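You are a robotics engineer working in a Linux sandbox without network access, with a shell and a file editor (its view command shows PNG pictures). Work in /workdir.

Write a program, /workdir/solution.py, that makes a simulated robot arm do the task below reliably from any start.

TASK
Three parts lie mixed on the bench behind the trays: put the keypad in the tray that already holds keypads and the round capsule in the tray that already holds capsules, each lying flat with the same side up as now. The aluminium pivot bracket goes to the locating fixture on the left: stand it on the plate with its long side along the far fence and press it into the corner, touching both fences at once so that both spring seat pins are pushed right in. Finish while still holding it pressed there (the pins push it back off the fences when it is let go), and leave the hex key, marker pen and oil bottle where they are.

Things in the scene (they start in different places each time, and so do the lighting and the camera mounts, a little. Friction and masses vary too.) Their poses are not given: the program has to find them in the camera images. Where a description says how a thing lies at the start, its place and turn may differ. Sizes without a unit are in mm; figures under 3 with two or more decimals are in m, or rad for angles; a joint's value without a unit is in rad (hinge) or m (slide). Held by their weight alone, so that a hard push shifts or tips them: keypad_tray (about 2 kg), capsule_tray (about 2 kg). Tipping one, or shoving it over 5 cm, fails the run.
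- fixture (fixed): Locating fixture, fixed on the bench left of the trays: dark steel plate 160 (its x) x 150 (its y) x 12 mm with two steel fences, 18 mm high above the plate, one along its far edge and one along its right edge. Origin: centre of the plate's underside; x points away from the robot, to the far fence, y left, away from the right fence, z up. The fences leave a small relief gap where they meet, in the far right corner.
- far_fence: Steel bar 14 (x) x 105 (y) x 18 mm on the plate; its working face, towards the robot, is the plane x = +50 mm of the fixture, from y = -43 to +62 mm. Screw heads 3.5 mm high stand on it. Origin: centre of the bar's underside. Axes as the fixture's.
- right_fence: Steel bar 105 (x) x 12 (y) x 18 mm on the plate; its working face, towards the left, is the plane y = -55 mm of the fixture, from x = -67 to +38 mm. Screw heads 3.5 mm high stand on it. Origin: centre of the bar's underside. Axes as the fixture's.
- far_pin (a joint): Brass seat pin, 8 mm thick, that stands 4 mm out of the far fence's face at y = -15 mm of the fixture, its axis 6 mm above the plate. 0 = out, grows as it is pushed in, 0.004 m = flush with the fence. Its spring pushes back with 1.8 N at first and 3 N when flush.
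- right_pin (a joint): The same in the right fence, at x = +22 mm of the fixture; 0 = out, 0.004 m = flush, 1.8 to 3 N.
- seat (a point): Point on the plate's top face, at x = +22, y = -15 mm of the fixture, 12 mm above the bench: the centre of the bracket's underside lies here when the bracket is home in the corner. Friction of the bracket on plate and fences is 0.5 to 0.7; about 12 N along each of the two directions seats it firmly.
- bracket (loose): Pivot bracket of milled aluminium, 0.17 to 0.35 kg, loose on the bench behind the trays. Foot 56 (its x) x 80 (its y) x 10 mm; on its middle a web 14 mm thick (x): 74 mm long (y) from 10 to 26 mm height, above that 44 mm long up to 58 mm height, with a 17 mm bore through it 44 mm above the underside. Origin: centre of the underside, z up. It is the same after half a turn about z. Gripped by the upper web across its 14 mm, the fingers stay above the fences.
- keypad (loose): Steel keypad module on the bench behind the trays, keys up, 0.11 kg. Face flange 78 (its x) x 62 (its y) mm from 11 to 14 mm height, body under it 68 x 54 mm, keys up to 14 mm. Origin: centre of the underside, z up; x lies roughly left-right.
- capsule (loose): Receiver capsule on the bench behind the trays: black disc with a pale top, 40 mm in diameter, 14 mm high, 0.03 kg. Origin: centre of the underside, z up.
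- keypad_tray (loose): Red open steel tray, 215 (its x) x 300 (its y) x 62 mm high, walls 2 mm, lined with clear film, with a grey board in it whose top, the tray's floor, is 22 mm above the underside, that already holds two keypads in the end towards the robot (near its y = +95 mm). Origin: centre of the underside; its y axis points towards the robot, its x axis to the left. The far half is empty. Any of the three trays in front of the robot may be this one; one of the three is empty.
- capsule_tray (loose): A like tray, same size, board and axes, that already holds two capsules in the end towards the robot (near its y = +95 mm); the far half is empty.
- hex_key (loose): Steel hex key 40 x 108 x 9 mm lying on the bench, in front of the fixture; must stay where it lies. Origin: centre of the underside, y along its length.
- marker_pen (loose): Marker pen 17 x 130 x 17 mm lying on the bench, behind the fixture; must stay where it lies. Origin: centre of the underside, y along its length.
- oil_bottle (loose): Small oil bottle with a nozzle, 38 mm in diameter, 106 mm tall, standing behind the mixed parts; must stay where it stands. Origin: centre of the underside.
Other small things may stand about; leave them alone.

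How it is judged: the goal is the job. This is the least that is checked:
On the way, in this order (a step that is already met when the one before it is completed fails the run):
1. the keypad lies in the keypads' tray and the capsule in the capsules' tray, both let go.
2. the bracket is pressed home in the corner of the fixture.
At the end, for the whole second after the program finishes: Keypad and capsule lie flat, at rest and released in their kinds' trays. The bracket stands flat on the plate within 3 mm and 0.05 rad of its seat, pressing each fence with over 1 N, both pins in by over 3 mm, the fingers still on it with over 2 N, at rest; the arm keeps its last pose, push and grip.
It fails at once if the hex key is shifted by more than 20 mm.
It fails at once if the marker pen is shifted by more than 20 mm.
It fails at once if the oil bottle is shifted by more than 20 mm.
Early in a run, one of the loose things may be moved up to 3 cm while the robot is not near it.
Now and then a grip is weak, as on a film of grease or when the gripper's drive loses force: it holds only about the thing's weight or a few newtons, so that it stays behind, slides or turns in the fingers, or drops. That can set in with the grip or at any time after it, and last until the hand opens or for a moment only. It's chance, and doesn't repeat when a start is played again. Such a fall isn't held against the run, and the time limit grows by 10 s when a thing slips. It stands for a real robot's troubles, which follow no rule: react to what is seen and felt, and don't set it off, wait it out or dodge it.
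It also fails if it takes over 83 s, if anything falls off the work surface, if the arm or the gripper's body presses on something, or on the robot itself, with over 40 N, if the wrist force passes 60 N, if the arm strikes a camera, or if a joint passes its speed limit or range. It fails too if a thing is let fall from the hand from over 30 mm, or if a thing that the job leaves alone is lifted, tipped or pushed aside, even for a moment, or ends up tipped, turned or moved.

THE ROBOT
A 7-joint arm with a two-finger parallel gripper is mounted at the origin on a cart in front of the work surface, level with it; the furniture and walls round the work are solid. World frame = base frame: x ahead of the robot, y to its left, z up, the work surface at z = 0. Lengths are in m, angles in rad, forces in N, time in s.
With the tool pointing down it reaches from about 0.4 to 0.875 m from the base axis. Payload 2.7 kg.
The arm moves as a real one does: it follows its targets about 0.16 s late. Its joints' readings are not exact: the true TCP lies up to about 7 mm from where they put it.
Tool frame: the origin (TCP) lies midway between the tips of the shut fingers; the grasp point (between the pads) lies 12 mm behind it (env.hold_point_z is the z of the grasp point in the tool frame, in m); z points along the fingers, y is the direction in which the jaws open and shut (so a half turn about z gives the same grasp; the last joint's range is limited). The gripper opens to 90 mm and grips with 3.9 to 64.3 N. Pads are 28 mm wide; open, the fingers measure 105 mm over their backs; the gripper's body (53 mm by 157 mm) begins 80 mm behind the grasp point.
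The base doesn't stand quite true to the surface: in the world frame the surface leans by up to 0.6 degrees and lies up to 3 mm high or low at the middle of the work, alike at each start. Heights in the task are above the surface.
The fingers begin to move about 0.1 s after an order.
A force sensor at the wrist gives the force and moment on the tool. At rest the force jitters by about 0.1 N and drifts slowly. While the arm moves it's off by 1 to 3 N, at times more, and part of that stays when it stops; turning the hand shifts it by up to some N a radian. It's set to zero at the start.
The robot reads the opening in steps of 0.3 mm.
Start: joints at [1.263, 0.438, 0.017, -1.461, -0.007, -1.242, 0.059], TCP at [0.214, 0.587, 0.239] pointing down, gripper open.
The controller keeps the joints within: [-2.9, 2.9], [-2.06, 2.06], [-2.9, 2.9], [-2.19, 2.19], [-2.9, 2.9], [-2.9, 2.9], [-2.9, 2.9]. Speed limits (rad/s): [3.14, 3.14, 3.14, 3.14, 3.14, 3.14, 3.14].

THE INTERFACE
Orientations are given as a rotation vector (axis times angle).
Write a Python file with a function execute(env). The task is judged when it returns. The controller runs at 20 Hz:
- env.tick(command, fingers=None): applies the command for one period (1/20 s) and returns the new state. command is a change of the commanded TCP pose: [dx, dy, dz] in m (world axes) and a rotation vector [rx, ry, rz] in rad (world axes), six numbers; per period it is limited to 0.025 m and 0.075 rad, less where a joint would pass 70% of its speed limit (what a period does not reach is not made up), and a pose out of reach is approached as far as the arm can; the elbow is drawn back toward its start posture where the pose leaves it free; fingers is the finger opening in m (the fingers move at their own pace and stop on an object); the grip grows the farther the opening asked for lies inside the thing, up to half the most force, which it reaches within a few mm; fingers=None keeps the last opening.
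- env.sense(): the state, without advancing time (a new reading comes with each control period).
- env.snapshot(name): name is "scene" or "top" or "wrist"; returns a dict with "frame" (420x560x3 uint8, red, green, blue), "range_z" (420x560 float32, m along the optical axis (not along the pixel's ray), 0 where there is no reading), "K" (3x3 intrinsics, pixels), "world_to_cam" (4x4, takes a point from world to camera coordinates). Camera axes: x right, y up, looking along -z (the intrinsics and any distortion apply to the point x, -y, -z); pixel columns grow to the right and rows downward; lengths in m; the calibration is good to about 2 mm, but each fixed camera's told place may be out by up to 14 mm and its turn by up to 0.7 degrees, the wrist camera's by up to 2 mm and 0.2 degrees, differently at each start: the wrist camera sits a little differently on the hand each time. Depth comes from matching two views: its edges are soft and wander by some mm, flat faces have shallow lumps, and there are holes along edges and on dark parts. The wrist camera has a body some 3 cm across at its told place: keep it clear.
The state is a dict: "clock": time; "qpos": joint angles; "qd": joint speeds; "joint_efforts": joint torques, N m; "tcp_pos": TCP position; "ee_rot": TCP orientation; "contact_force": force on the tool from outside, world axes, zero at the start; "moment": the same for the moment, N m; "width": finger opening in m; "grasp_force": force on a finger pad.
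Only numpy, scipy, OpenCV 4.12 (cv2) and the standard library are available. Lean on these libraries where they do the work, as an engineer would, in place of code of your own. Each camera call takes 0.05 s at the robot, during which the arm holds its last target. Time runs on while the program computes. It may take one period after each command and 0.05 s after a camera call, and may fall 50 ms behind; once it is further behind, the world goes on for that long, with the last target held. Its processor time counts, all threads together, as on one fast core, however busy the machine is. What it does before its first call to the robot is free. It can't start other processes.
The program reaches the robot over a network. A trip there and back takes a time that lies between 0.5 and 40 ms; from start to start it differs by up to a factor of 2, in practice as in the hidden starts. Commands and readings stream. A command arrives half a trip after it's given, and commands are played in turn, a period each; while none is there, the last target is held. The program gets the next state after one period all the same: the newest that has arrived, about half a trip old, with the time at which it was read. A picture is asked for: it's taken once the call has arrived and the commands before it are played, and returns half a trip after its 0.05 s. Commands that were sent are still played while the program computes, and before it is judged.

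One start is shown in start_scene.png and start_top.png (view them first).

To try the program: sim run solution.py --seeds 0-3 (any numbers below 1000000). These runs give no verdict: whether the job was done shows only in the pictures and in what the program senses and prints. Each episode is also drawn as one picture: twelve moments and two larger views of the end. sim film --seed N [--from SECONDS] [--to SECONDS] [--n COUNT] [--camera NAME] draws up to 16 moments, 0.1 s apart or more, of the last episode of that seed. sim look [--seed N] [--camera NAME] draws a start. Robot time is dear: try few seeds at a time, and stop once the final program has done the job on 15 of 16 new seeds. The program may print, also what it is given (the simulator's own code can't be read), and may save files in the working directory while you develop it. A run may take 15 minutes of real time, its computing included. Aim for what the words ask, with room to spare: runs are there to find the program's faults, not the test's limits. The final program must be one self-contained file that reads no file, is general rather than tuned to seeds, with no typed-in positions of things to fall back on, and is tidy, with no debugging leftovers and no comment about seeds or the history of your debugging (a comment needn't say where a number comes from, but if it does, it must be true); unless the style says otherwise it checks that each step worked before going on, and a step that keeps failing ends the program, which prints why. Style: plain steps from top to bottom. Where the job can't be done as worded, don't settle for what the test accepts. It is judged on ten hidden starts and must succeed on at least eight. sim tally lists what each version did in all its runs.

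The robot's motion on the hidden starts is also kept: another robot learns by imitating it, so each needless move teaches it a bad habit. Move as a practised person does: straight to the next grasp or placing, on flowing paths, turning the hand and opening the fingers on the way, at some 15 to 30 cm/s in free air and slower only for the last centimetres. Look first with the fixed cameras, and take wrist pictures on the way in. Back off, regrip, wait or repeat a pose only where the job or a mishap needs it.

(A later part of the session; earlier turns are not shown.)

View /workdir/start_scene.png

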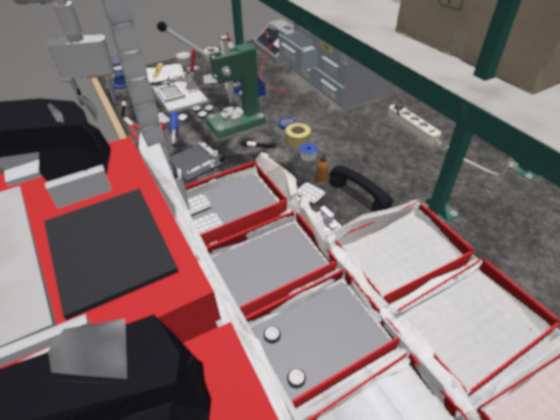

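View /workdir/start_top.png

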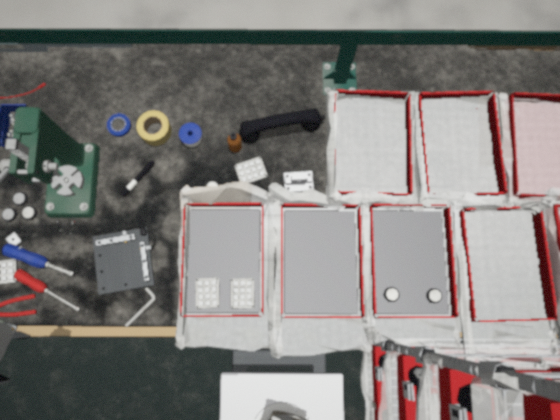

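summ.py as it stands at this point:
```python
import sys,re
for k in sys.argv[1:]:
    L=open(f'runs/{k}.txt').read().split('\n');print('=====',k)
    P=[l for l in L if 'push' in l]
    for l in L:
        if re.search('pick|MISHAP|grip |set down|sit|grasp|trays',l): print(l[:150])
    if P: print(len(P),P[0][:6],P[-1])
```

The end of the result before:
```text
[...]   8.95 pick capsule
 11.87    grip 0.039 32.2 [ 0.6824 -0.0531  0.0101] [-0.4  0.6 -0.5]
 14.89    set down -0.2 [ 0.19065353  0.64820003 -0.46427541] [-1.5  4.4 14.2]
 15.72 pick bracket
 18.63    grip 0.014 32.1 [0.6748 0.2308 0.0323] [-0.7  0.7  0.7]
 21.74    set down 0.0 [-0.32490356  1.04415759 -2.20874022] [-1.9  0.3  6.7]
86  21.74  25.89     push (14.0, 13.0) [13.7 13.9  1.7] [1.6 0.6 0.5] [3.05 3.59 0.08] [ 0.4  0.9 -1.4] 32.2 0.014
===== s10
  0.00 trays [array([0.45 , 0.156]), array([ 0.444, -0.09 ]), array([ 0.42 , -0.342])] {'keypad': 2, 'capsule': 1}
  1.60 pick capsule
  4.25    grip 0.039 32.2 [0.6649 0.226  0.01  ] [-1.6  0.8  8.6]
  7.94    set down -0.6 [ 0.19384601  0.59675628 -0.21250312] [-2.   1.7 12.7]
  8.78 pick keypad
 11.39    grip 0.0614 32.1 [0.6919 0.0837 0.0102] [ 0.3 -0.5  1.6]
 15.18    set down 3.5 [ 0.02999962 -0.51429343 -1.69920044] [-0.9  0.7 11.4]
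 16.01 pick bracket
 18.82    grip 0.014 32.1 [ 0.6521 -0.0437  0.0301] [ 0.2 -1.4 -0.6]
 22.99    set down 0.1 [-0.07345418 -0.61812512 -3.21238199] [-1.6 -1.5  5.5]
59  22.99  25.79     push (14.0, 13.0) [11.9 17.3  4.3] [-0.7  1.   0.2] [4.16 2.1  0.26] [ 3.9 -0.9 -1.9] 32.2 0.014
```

```bash
cd /workdir; python3 summ.py s6 s7 s8| grep -e grasp -e sit -e pick -e ==; grep push runs/s6.txt | awk 'NR%4==0' | cut -c1-125;echo; grep push runs/s9.txt | awk 'NR%3==0'| cut -c1-125; python3 tr.py s6
```

View /workdir/sh.png

View /workdir/tr.png

```text
===== s6
  2.07 pick keypad
  2.57    grasp [0.6826 0.2116] -0.21 0.078 0.09 room 0.0336
  2.96    grasp [0.6822 0.2118] -0.2 0.078 0.09 room 0.0339
 10.85 pick capsule
 12.65    grasp [0.7074 0.1089] 0.06 0.04 0.06 room 0.0129
 12.99    grasp [0.7079 0.1101] 0.06 0.04 0.06 room 0.0122
 18.33 pick bracket
 19.28    grasp [ 0.695  -0.0508] -1.29 0.014 0.034 room 0.0596
 19.69    grasp [ 0.6941 -0.0507] -1.28 0.014 0.034 room 0.0385
 20.99    sit [-0.0005  0.0244  0.0354] 0.0244
 23.33    sit [-0.0004  0.0234  0.034 ] 0.0244
 28.77    sit [0.0061 0.0218 0.0015] 0.0244
 29.97 pick bracket
 29.97    grasp [0.5439 0.3681] 1.53 0.014 0.034 room 1.0
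 31.69    sit [-0.0008  0.0259  0.0152] 0.0258
 32.13    sit [-0.0008  0.0259  0.0325] 0.0258
 36.83    sit [-0.0002  0.0257  0.0235] 0.0258
===== s7
  1.70 pick keypad
  2.88    grasp [0.6872 0.0791] 1.38 0.062 0.082 room 0.006
  3.27    grasp [0.6867 0.0787] -0.19 0.078 0.09 room 0.0451
 10.83 pick capsule
 12.13    grasp [ 0.7132 -0.0406] -0.19 0.04 0.06 room 0.0095
 12.47    grasp [ 0.7124 -0.0399] -0.19 0.04 0.06 room 0.0099
 17.88 pick bracket
 19.18    grasp [0.6961 0.2456] -1.73 0.014 0.034 room 0.0504
 19.62    grasp [0.6969 0.2462] -1.71 0.014 0.034 room 0.0497
 20.86    sit [-0.0001  0.0252  0.0389] 0.0249
 22.34    sit [-0.0001  0.0253  0.05  ] 0.0249
 28.07    sit [0.0003 0.0247 0.0192] 0.0249
===== s8
  2.01 pick capsule
  2.45    grasp [0.6688 0.2449] 1.22 0.04 0.06 room 0.0622
  2.84    grasp [0.6709 0.2453] 1.22 0.04 0.06 room 0.064
  9.68 pick keypad
 11.33    grasp [0.6896 0.0797] -0.15 0.078 0.09 room 0.0376
 11.72    grasp [0.6899 0.0801] -0.16 0.078 0.09 room 0.0366
 18.16 pick bracket
 19.26    grasp [ 0.7089 -0.0603] -1.26 0.014 0.034 room 1.0
 19.71    grasp [ 0.7084 -0.0603] -1.26 0.014 0.034 room 1.0
 20.95    sit [0.0002 0.0242 0.0317] 0.0245
 23.44    sit [-0.0002  0.0243  0.0384] 0.0245
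 27.58    sit [0.0002 0.0242 0.0224] 0.0245
 25.38     push (11.0, 1.0) [1.4 0.2 4.4] [10.4  9.9 -0.1] [-0.07  0.14 -0.02] [-1.   0.5  0.8] 32.1 0.014
 25.57     push (11.0, 1.0) [0.5 0.1 1.2] [ 6.3  9.8 -0.1] [-0.02  0.07 -0.01] [ 0.6 -1.5 -0.7] 32.1 0.014
 25.77     push (11.0, 1.0) [3.5 1.  2.8] [ 2.4  9.6 -0. ] [ 0.24  0.71 -0.02] [ 1.2 -1.8 -1.8] 32.2 0.014
 25.98     push (11.0, 1.0) [7.4 2.4 4.9] [1.  8.4 0. ] [0.61 1.53 0.07] [-1.3 -0.1 -1.9] 32.2 0.014
 26.12     push (6.0, 16.0) [9.4 2.9 6. ] [1.  8.3 0. ] [0.72 1.94 0.06] [-1.8  1.1 -1.5] 32.2 0.014
 26.32     push (6.0, 16.0) [10.7  3.6  5.2] [ 1.   6.2 -0.1] [0.8  2.16 0.05] [-2.9  2.6 -1.3] 32.2 0.014
 26.52     push (6.0, 16.0) [11.9  4.4  3.4] [ 0.9  3.1 -0.4] [1.01 2.56 0.09] [-4.   4.7 -1.7] 32.2 0.014
 26.73     push (6.0, 16.0) [14.7  6.2  8.5] [ 0.9  0.5 -0.7] [1.36 3.19 0.16] [-5.2  5.5 -2.5] 32.1 0.014
 26.93     push (6.0, 16.0) [17.4  8.1 17.1] [ 1.   0.4 -0.8] [1.64 3.57 0.1 ] [-3.4  3.7 -1.6] 32.1 0.014
 27.12     push (6.0, 16.0) [14.6  8.1 13.1] [ 1.1 -0.5 -0.8] [1.64 3.08 0.05] [-2.3  1.2 -1. ] 32.1 0.014
 27.32     push (6.0, 16.0) [12.3  7.   9. ] [ 1.1 -2.8 -0.8] [1.55 2.53 0.1 ] [-3.2 -0.2 -1.5] 32.1 0.014
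 27.52     push (6.0, 16.0) [11.1 10.   5.3] [ 1.1 -3.5 -0.8] [2.14 2.36 0.11] [-1.5 -1.4 -1.9] 32.1 0.014
 27.73     push (6.0, 16.0) [10.6 12.2  4. ] [ 1.2 -3.6 -0.7] [2.7  2.27 0.07] [ 0.7 -2.4 -1.7] 32.2 0.014
 27.93     push (6.0, 16.0) [ 9.2 13.6  2.9] [ 1.2 -3.6 -0.6] [3.1  1.94 0.02] [ 2.  -3.3 -1.3] 32.2 0.014
 28.07     push (14.0, 13.0) [ 7.5 15.   1.6] [ 1.2 -3.7 -0.6] [ 3.45  1.56 -0.02] [ 2.7 -4.  -0.9] 32.1 0.014
 28.27     push (14.0, 13.0) [ 5.4 18.2 -0.3] [ 1.3 -3.7 -0.5] [ 4.24  1.02 -0.05] [ 3.6 -4.7 -0.6] 32.1 0.014
 28.48     push (14.0, 13.0) [ 8.7 16.1 -5.2] [ 1.2 -3.8 -0.1] [ 3.93  1.86 -0.04] [ 4.2 -4.7 -0.9] 32.1 0.014
 28.68     push (14.0, 13.0) [11.8 14.7 -2.2] [ 1.2 -3.7  0.3] [ 3.73  2.49 -0.04] [ 3.3 -3.3 -0.9] 32.1 0.014
 33.38     push (11.0, 1.0) [ 2.4 -0.9 12. ] [ 9.3 10.6 -0. ] [-0.04  0.5  -0.03] [ 0.3 -1.5 -0.8] 32.1 0.014
 33.58     push (11.0, 1.0) [ 1.   1.  10.1] [ 9.3 10.5 -0. ] [ 0.25  0.18 -0.06] [ 0.8 -1.5  0.1] 32.1 0.014
 33.77     push (11.0, 1.0) [ 1.1 -0.4  7.4] [ 7.7 10.9  0. ] [-0.01  0.25 -0.01] [-0.4 -1.1  3.2] 32.1 0.014
 33.98     push (11.0, 1.0) [3.3 1.1 4.6] [ 3.8 10.2  0.2] [0.36 0.67 0.01] [-2.2  1.5  2.2] 32.1 0.014
 34.12     push (6.0, 16.0) [9.  2.8 6.4] [1.4 8.9 0.3] [1.05 2.08 0.13] [-3.1  4.3 -0.8] 32.1 0.014
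 34.33     push (6.0, 16.0) [11.6  3.8  8.1] [1.3 8.8 0.3] [1.28 2.64 0.14] [-2.7  5.9 -0.6] 32.1 0.014
 34.52     push (6.0, 16.0) [13.4  6.  13.8] [1.3 8.5 0.2] [1.62 2.96 0.03] [-1.   7.2  0.6] 32.1 0.014
 34.73     push (6.0, 16.0) [12.3  7.6 13.6] [1.4 6.1 0.2] [ 1.83  2.5  -0.03] [-0.2  5.1  1.3] 32.1 0.014
 34.92     push (6.0, 16.0) [9.5 8.7 8. ] [1.4 2.6 0.1] [2.07 1.95 0.01] [-0.   2.5  0.5] 32.1 0.014
 35.12     push (6.0, 16.0) [ 8.8 12.5  5.2] [1.4 2.6 0.2] [2.83 1.93 0.01] [2.5 0.1 0.3] 32.1 0.014
 35.27     push (14.0, 13.0) [ 9.3 14.3  4.6] [1.4 2.5 0.2] [3.27 2.02 0.05] [ 3.3 -0.6 -0.1] 32.2 0.014
 35.48     push (14.0, 13.0) [10.2 16.1  4.7] [1.4 2.5 0.2] [3.68 2.23 0.09] [ 3.5 -0.6 -0.4] 32.2 0.014
 35.67     push (14.0, 13.0) [10.8 16.8  4.7] [1.4 2.5 0.2] [3.87 2.36 0.1 ] [ 3.5 -0.6 -0.4] 32.2 0.014
 35.88     push (14.0, 13.0) [11.  17.   4.8] [1.4 2.5 0.2] [3.9  2.38 0.1 ] [ 3.5 -0.6 -0.5] 32.2 0.014
 36.08     push (14.0, 13.0) [11.  17.1  4.8] [1.4 2.5 0.2] [3.91 2.38 0.1 ] [ 3.6 -0.6 -0.5] 32.2 0.014
 36.27     push (14.0, 13.0) [10.8 16.   1.9] [1.4 2.4 0.3] [3.8  2.31 0.05] [ 3.3 -0.4 -0.5] 32.2 0.014
 36.48     push (14.0, 13.0) [ 9.5 15.  -3.7] [1.4 2.4 0.4] [3.79 2.05 0.07] [ 2.9  0.1 -1.2] 32.2 0.014
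 36.67     push (14.0, 13.0) [ 9.5 14.1 -4.9] [1.4 2.4 0.6] [3.68 2.14 0.07] [ 2.6  0.5 -1.7] 32.2 0.014

 21.84     push (11.0, 1.0) [0.2 0.4 8.8] [ 9.2 10.3 -0. ] [ 0.22 -0.04 -0.02] [ 0.2 -2.   0.5] 32.1 0.014
 21.99     push (11.0, 1.0) [2.1 0.5 8.9] [ 9.1 10.1 -0. ] [ 0.15  0.27 -0.01] [ 0.6 -1.6  1.2] 32.1 0.014
 22.14     push (11.0, 1.0) [ 1.1 -0.2  7.4] [ 6.9 10.   0. ] [ 0.08  0.18 -0.  ] [-0.2 -1.9  2.1] 32.1 0.014
 22.29     push (11.0, 1.0) [ 4.  -0.7  8.6] [ 5.3 10.2  0.1] [ 0.01  0.66 -0.02] [-1.8  0.2  2.6] 32.1 0.014
 22.44     push (11.0, 1.0) [3.5 0.2 8. ] [ 3.8 10.1  0.1] [ 0.2   0.78 -0.  ] [-2.4  0.6  2.7] 32.1 0.014
 22.59     push (11.0, 1.0) [3.3 1.  6.6] [2.6 9.8 0.2] [0.39 0.81 0.02] [-2.5  0.4  2.2] 32.1 0.014
 22.74     push (11.0, 1.0) [5.5 1.9 4.9] [1.7 8.7 0.3] [0.53 1.31 0.  ] [-4.   1.5  0.3] 32.1 0.014
 22.84     push (6.0, 16.0) [8.6 2.5 7.1] [1.6 8.3 0.3] [0.67 1.96 0.11] [-4.1  3.6 -0.8] 32.1 0.014
 22.99     push (6.0, 16.0) [9.4 3.4 6.9] [1.6 8.2 0.3] [0.76 2.17 0.12] [-3.8  4.4 -0.8] 32.1 0.014
 23.14     push (6.0, 16.0) [14.1  4.6 11.1] [1.6 7.4 0.3] [0.96 3.19 0.14] [-2.6  5.7 -0.8] 32.1 0.014
 23.29     push (6.0, 16.0) [16.2  6.9 17.3] [1.6 6.6 0.3] [1.19 3.64 0.08] [-1.7  6.7 -0.2] 32.1 0.014
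 23.44     push (6.0, 16.0) [14.   8.4 16.4] [1.6 4.1 0.2] [1.65 3.15 0.06] [-3.2  6.3  0. ] 32.1 0.014
 23.59     push (6.0, 16.0) [11.1  7.4 11.8] [1.6 1.7 0.2] [1.62 2.63 0.08] [-3.5  4.  -0.1] 32.1 0.014
 23.74     push (6.0, 16.0) [10.3 10.2  8.3] [1.6 0.7 0.2] [2.21 2.58 0.15] [-2.   2.4 -1. ] 32.1 0.014
 23.89     push (6.0, 16.0) [10.  13.3  6.3] [1.7 0.7 0.1] [2.72 2.61 0.14] [-0.2  1.1 -1.1] 32.2 0.014
 23.99     push (14.0, 13.0) [ 9.6 14.5  5.7] [1.7 0.7 0.2] [2.97 2.65 0.15] [ 0.8  0.5 -1.1] 32.2 0.014
 24.14     push (14.0, 13.0) [ 9.9 15.6  5.2] [1.7 0.7 0.2] [3.21 2.73 0.16] [ 1.6  0.3 -1.3] 32.2 0.014
 24.29     push (14.0, 13.0) [ 9.6 16.6  5.4] [1.7 0.7 0.2] [3.39 2.71 0.17] [ 1.9  0.4 -1.3] 32.2 0.014
 24.44     push (14.0, 13.0) [ 9.5 17.1  5.7] [1.7 0.7 0.2] [3.5  2.71 0.18] [ 2.1  0.5 -1.4] 32.2 0.014
 24.59     push (14.0, 13.0) [ 9.3 17.3  5.7] [1.7 0.6 0.2] [3.56 2.66 0.19] [ 2.3  0.5 -1.6] 32.2 0.014
 24.74     push (14.0, 13.0) [ 9.1 17.3  5.8] [1.7 0.6 0.2] [3.6  2.63 0.21] [ 2.4  0.6 -1.7] 32.2 0.014
 24.89     push (14.0, 13.0) [ 9.  17.4  5.9] [1.7 0.6 0.2] [3.62 2.59 0.24] [ 2.5  0.7 -1.9] 32.2 0.014
 25.04     push (14.0, 13.0) [10.5 16.4  4.2] [1.7 0.6 0.2] [3.38 2.86 0.25] [ 2.6  0.8 -2.1] 32.2 0.014
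 25.19     push (14.0, 13.0) [10.2 15.3  1.7] [1.7 0.6 0.2] [3.15 2.8  0.26] [ 2.4  0.6 -2.2] 32.2 0.014
 25.34     push (14.0, 13.0) [ 9.4 14.5 -2.1] [1.6 0.6 0.3] [3.17 2.63 0.24] [ 1.9  0.5 -2.1] 32.2 0.014
 25.49     push (14.0, 13.0) [ 9.4 14.4 -4.2] [1.6 0.6 0.4] [3.26 2.71 0.18] [ 1.6  0.4 -2.1] 32.2 0.014
 25.64     push (14.0, 13.0) [10.2 14.5 -4.5] [1.6 0.6 0.5] [3.25 2.93 0.15] [ 1.3  0.4 -1.8] 32.2 0.014
 25.79     push (14.0, 13.0) [12.1 14.1 -0.8] [1.6 0.6 0.6] [3.19 3.28 0.13] [ 0.9  0.6 -1.7] 32.2 0.014
gaps [(2.07, 0.15), (2.57, 0.14), (2.96, 0.15), (8.46, 0.14), (10.25, 0.15), (12.65, 0.14), (12.99, 0.15), (15.94, 0.14), (17.73, 0.15), (19.28, 0.21), (19.69, 0.2), (20.99, 0.14), (23.33, 0.14), (28.77, 0.14), (29.97, 0.23), (31.69, 0.14), (32.13, 0.14), (36.83, 0.19)]
```

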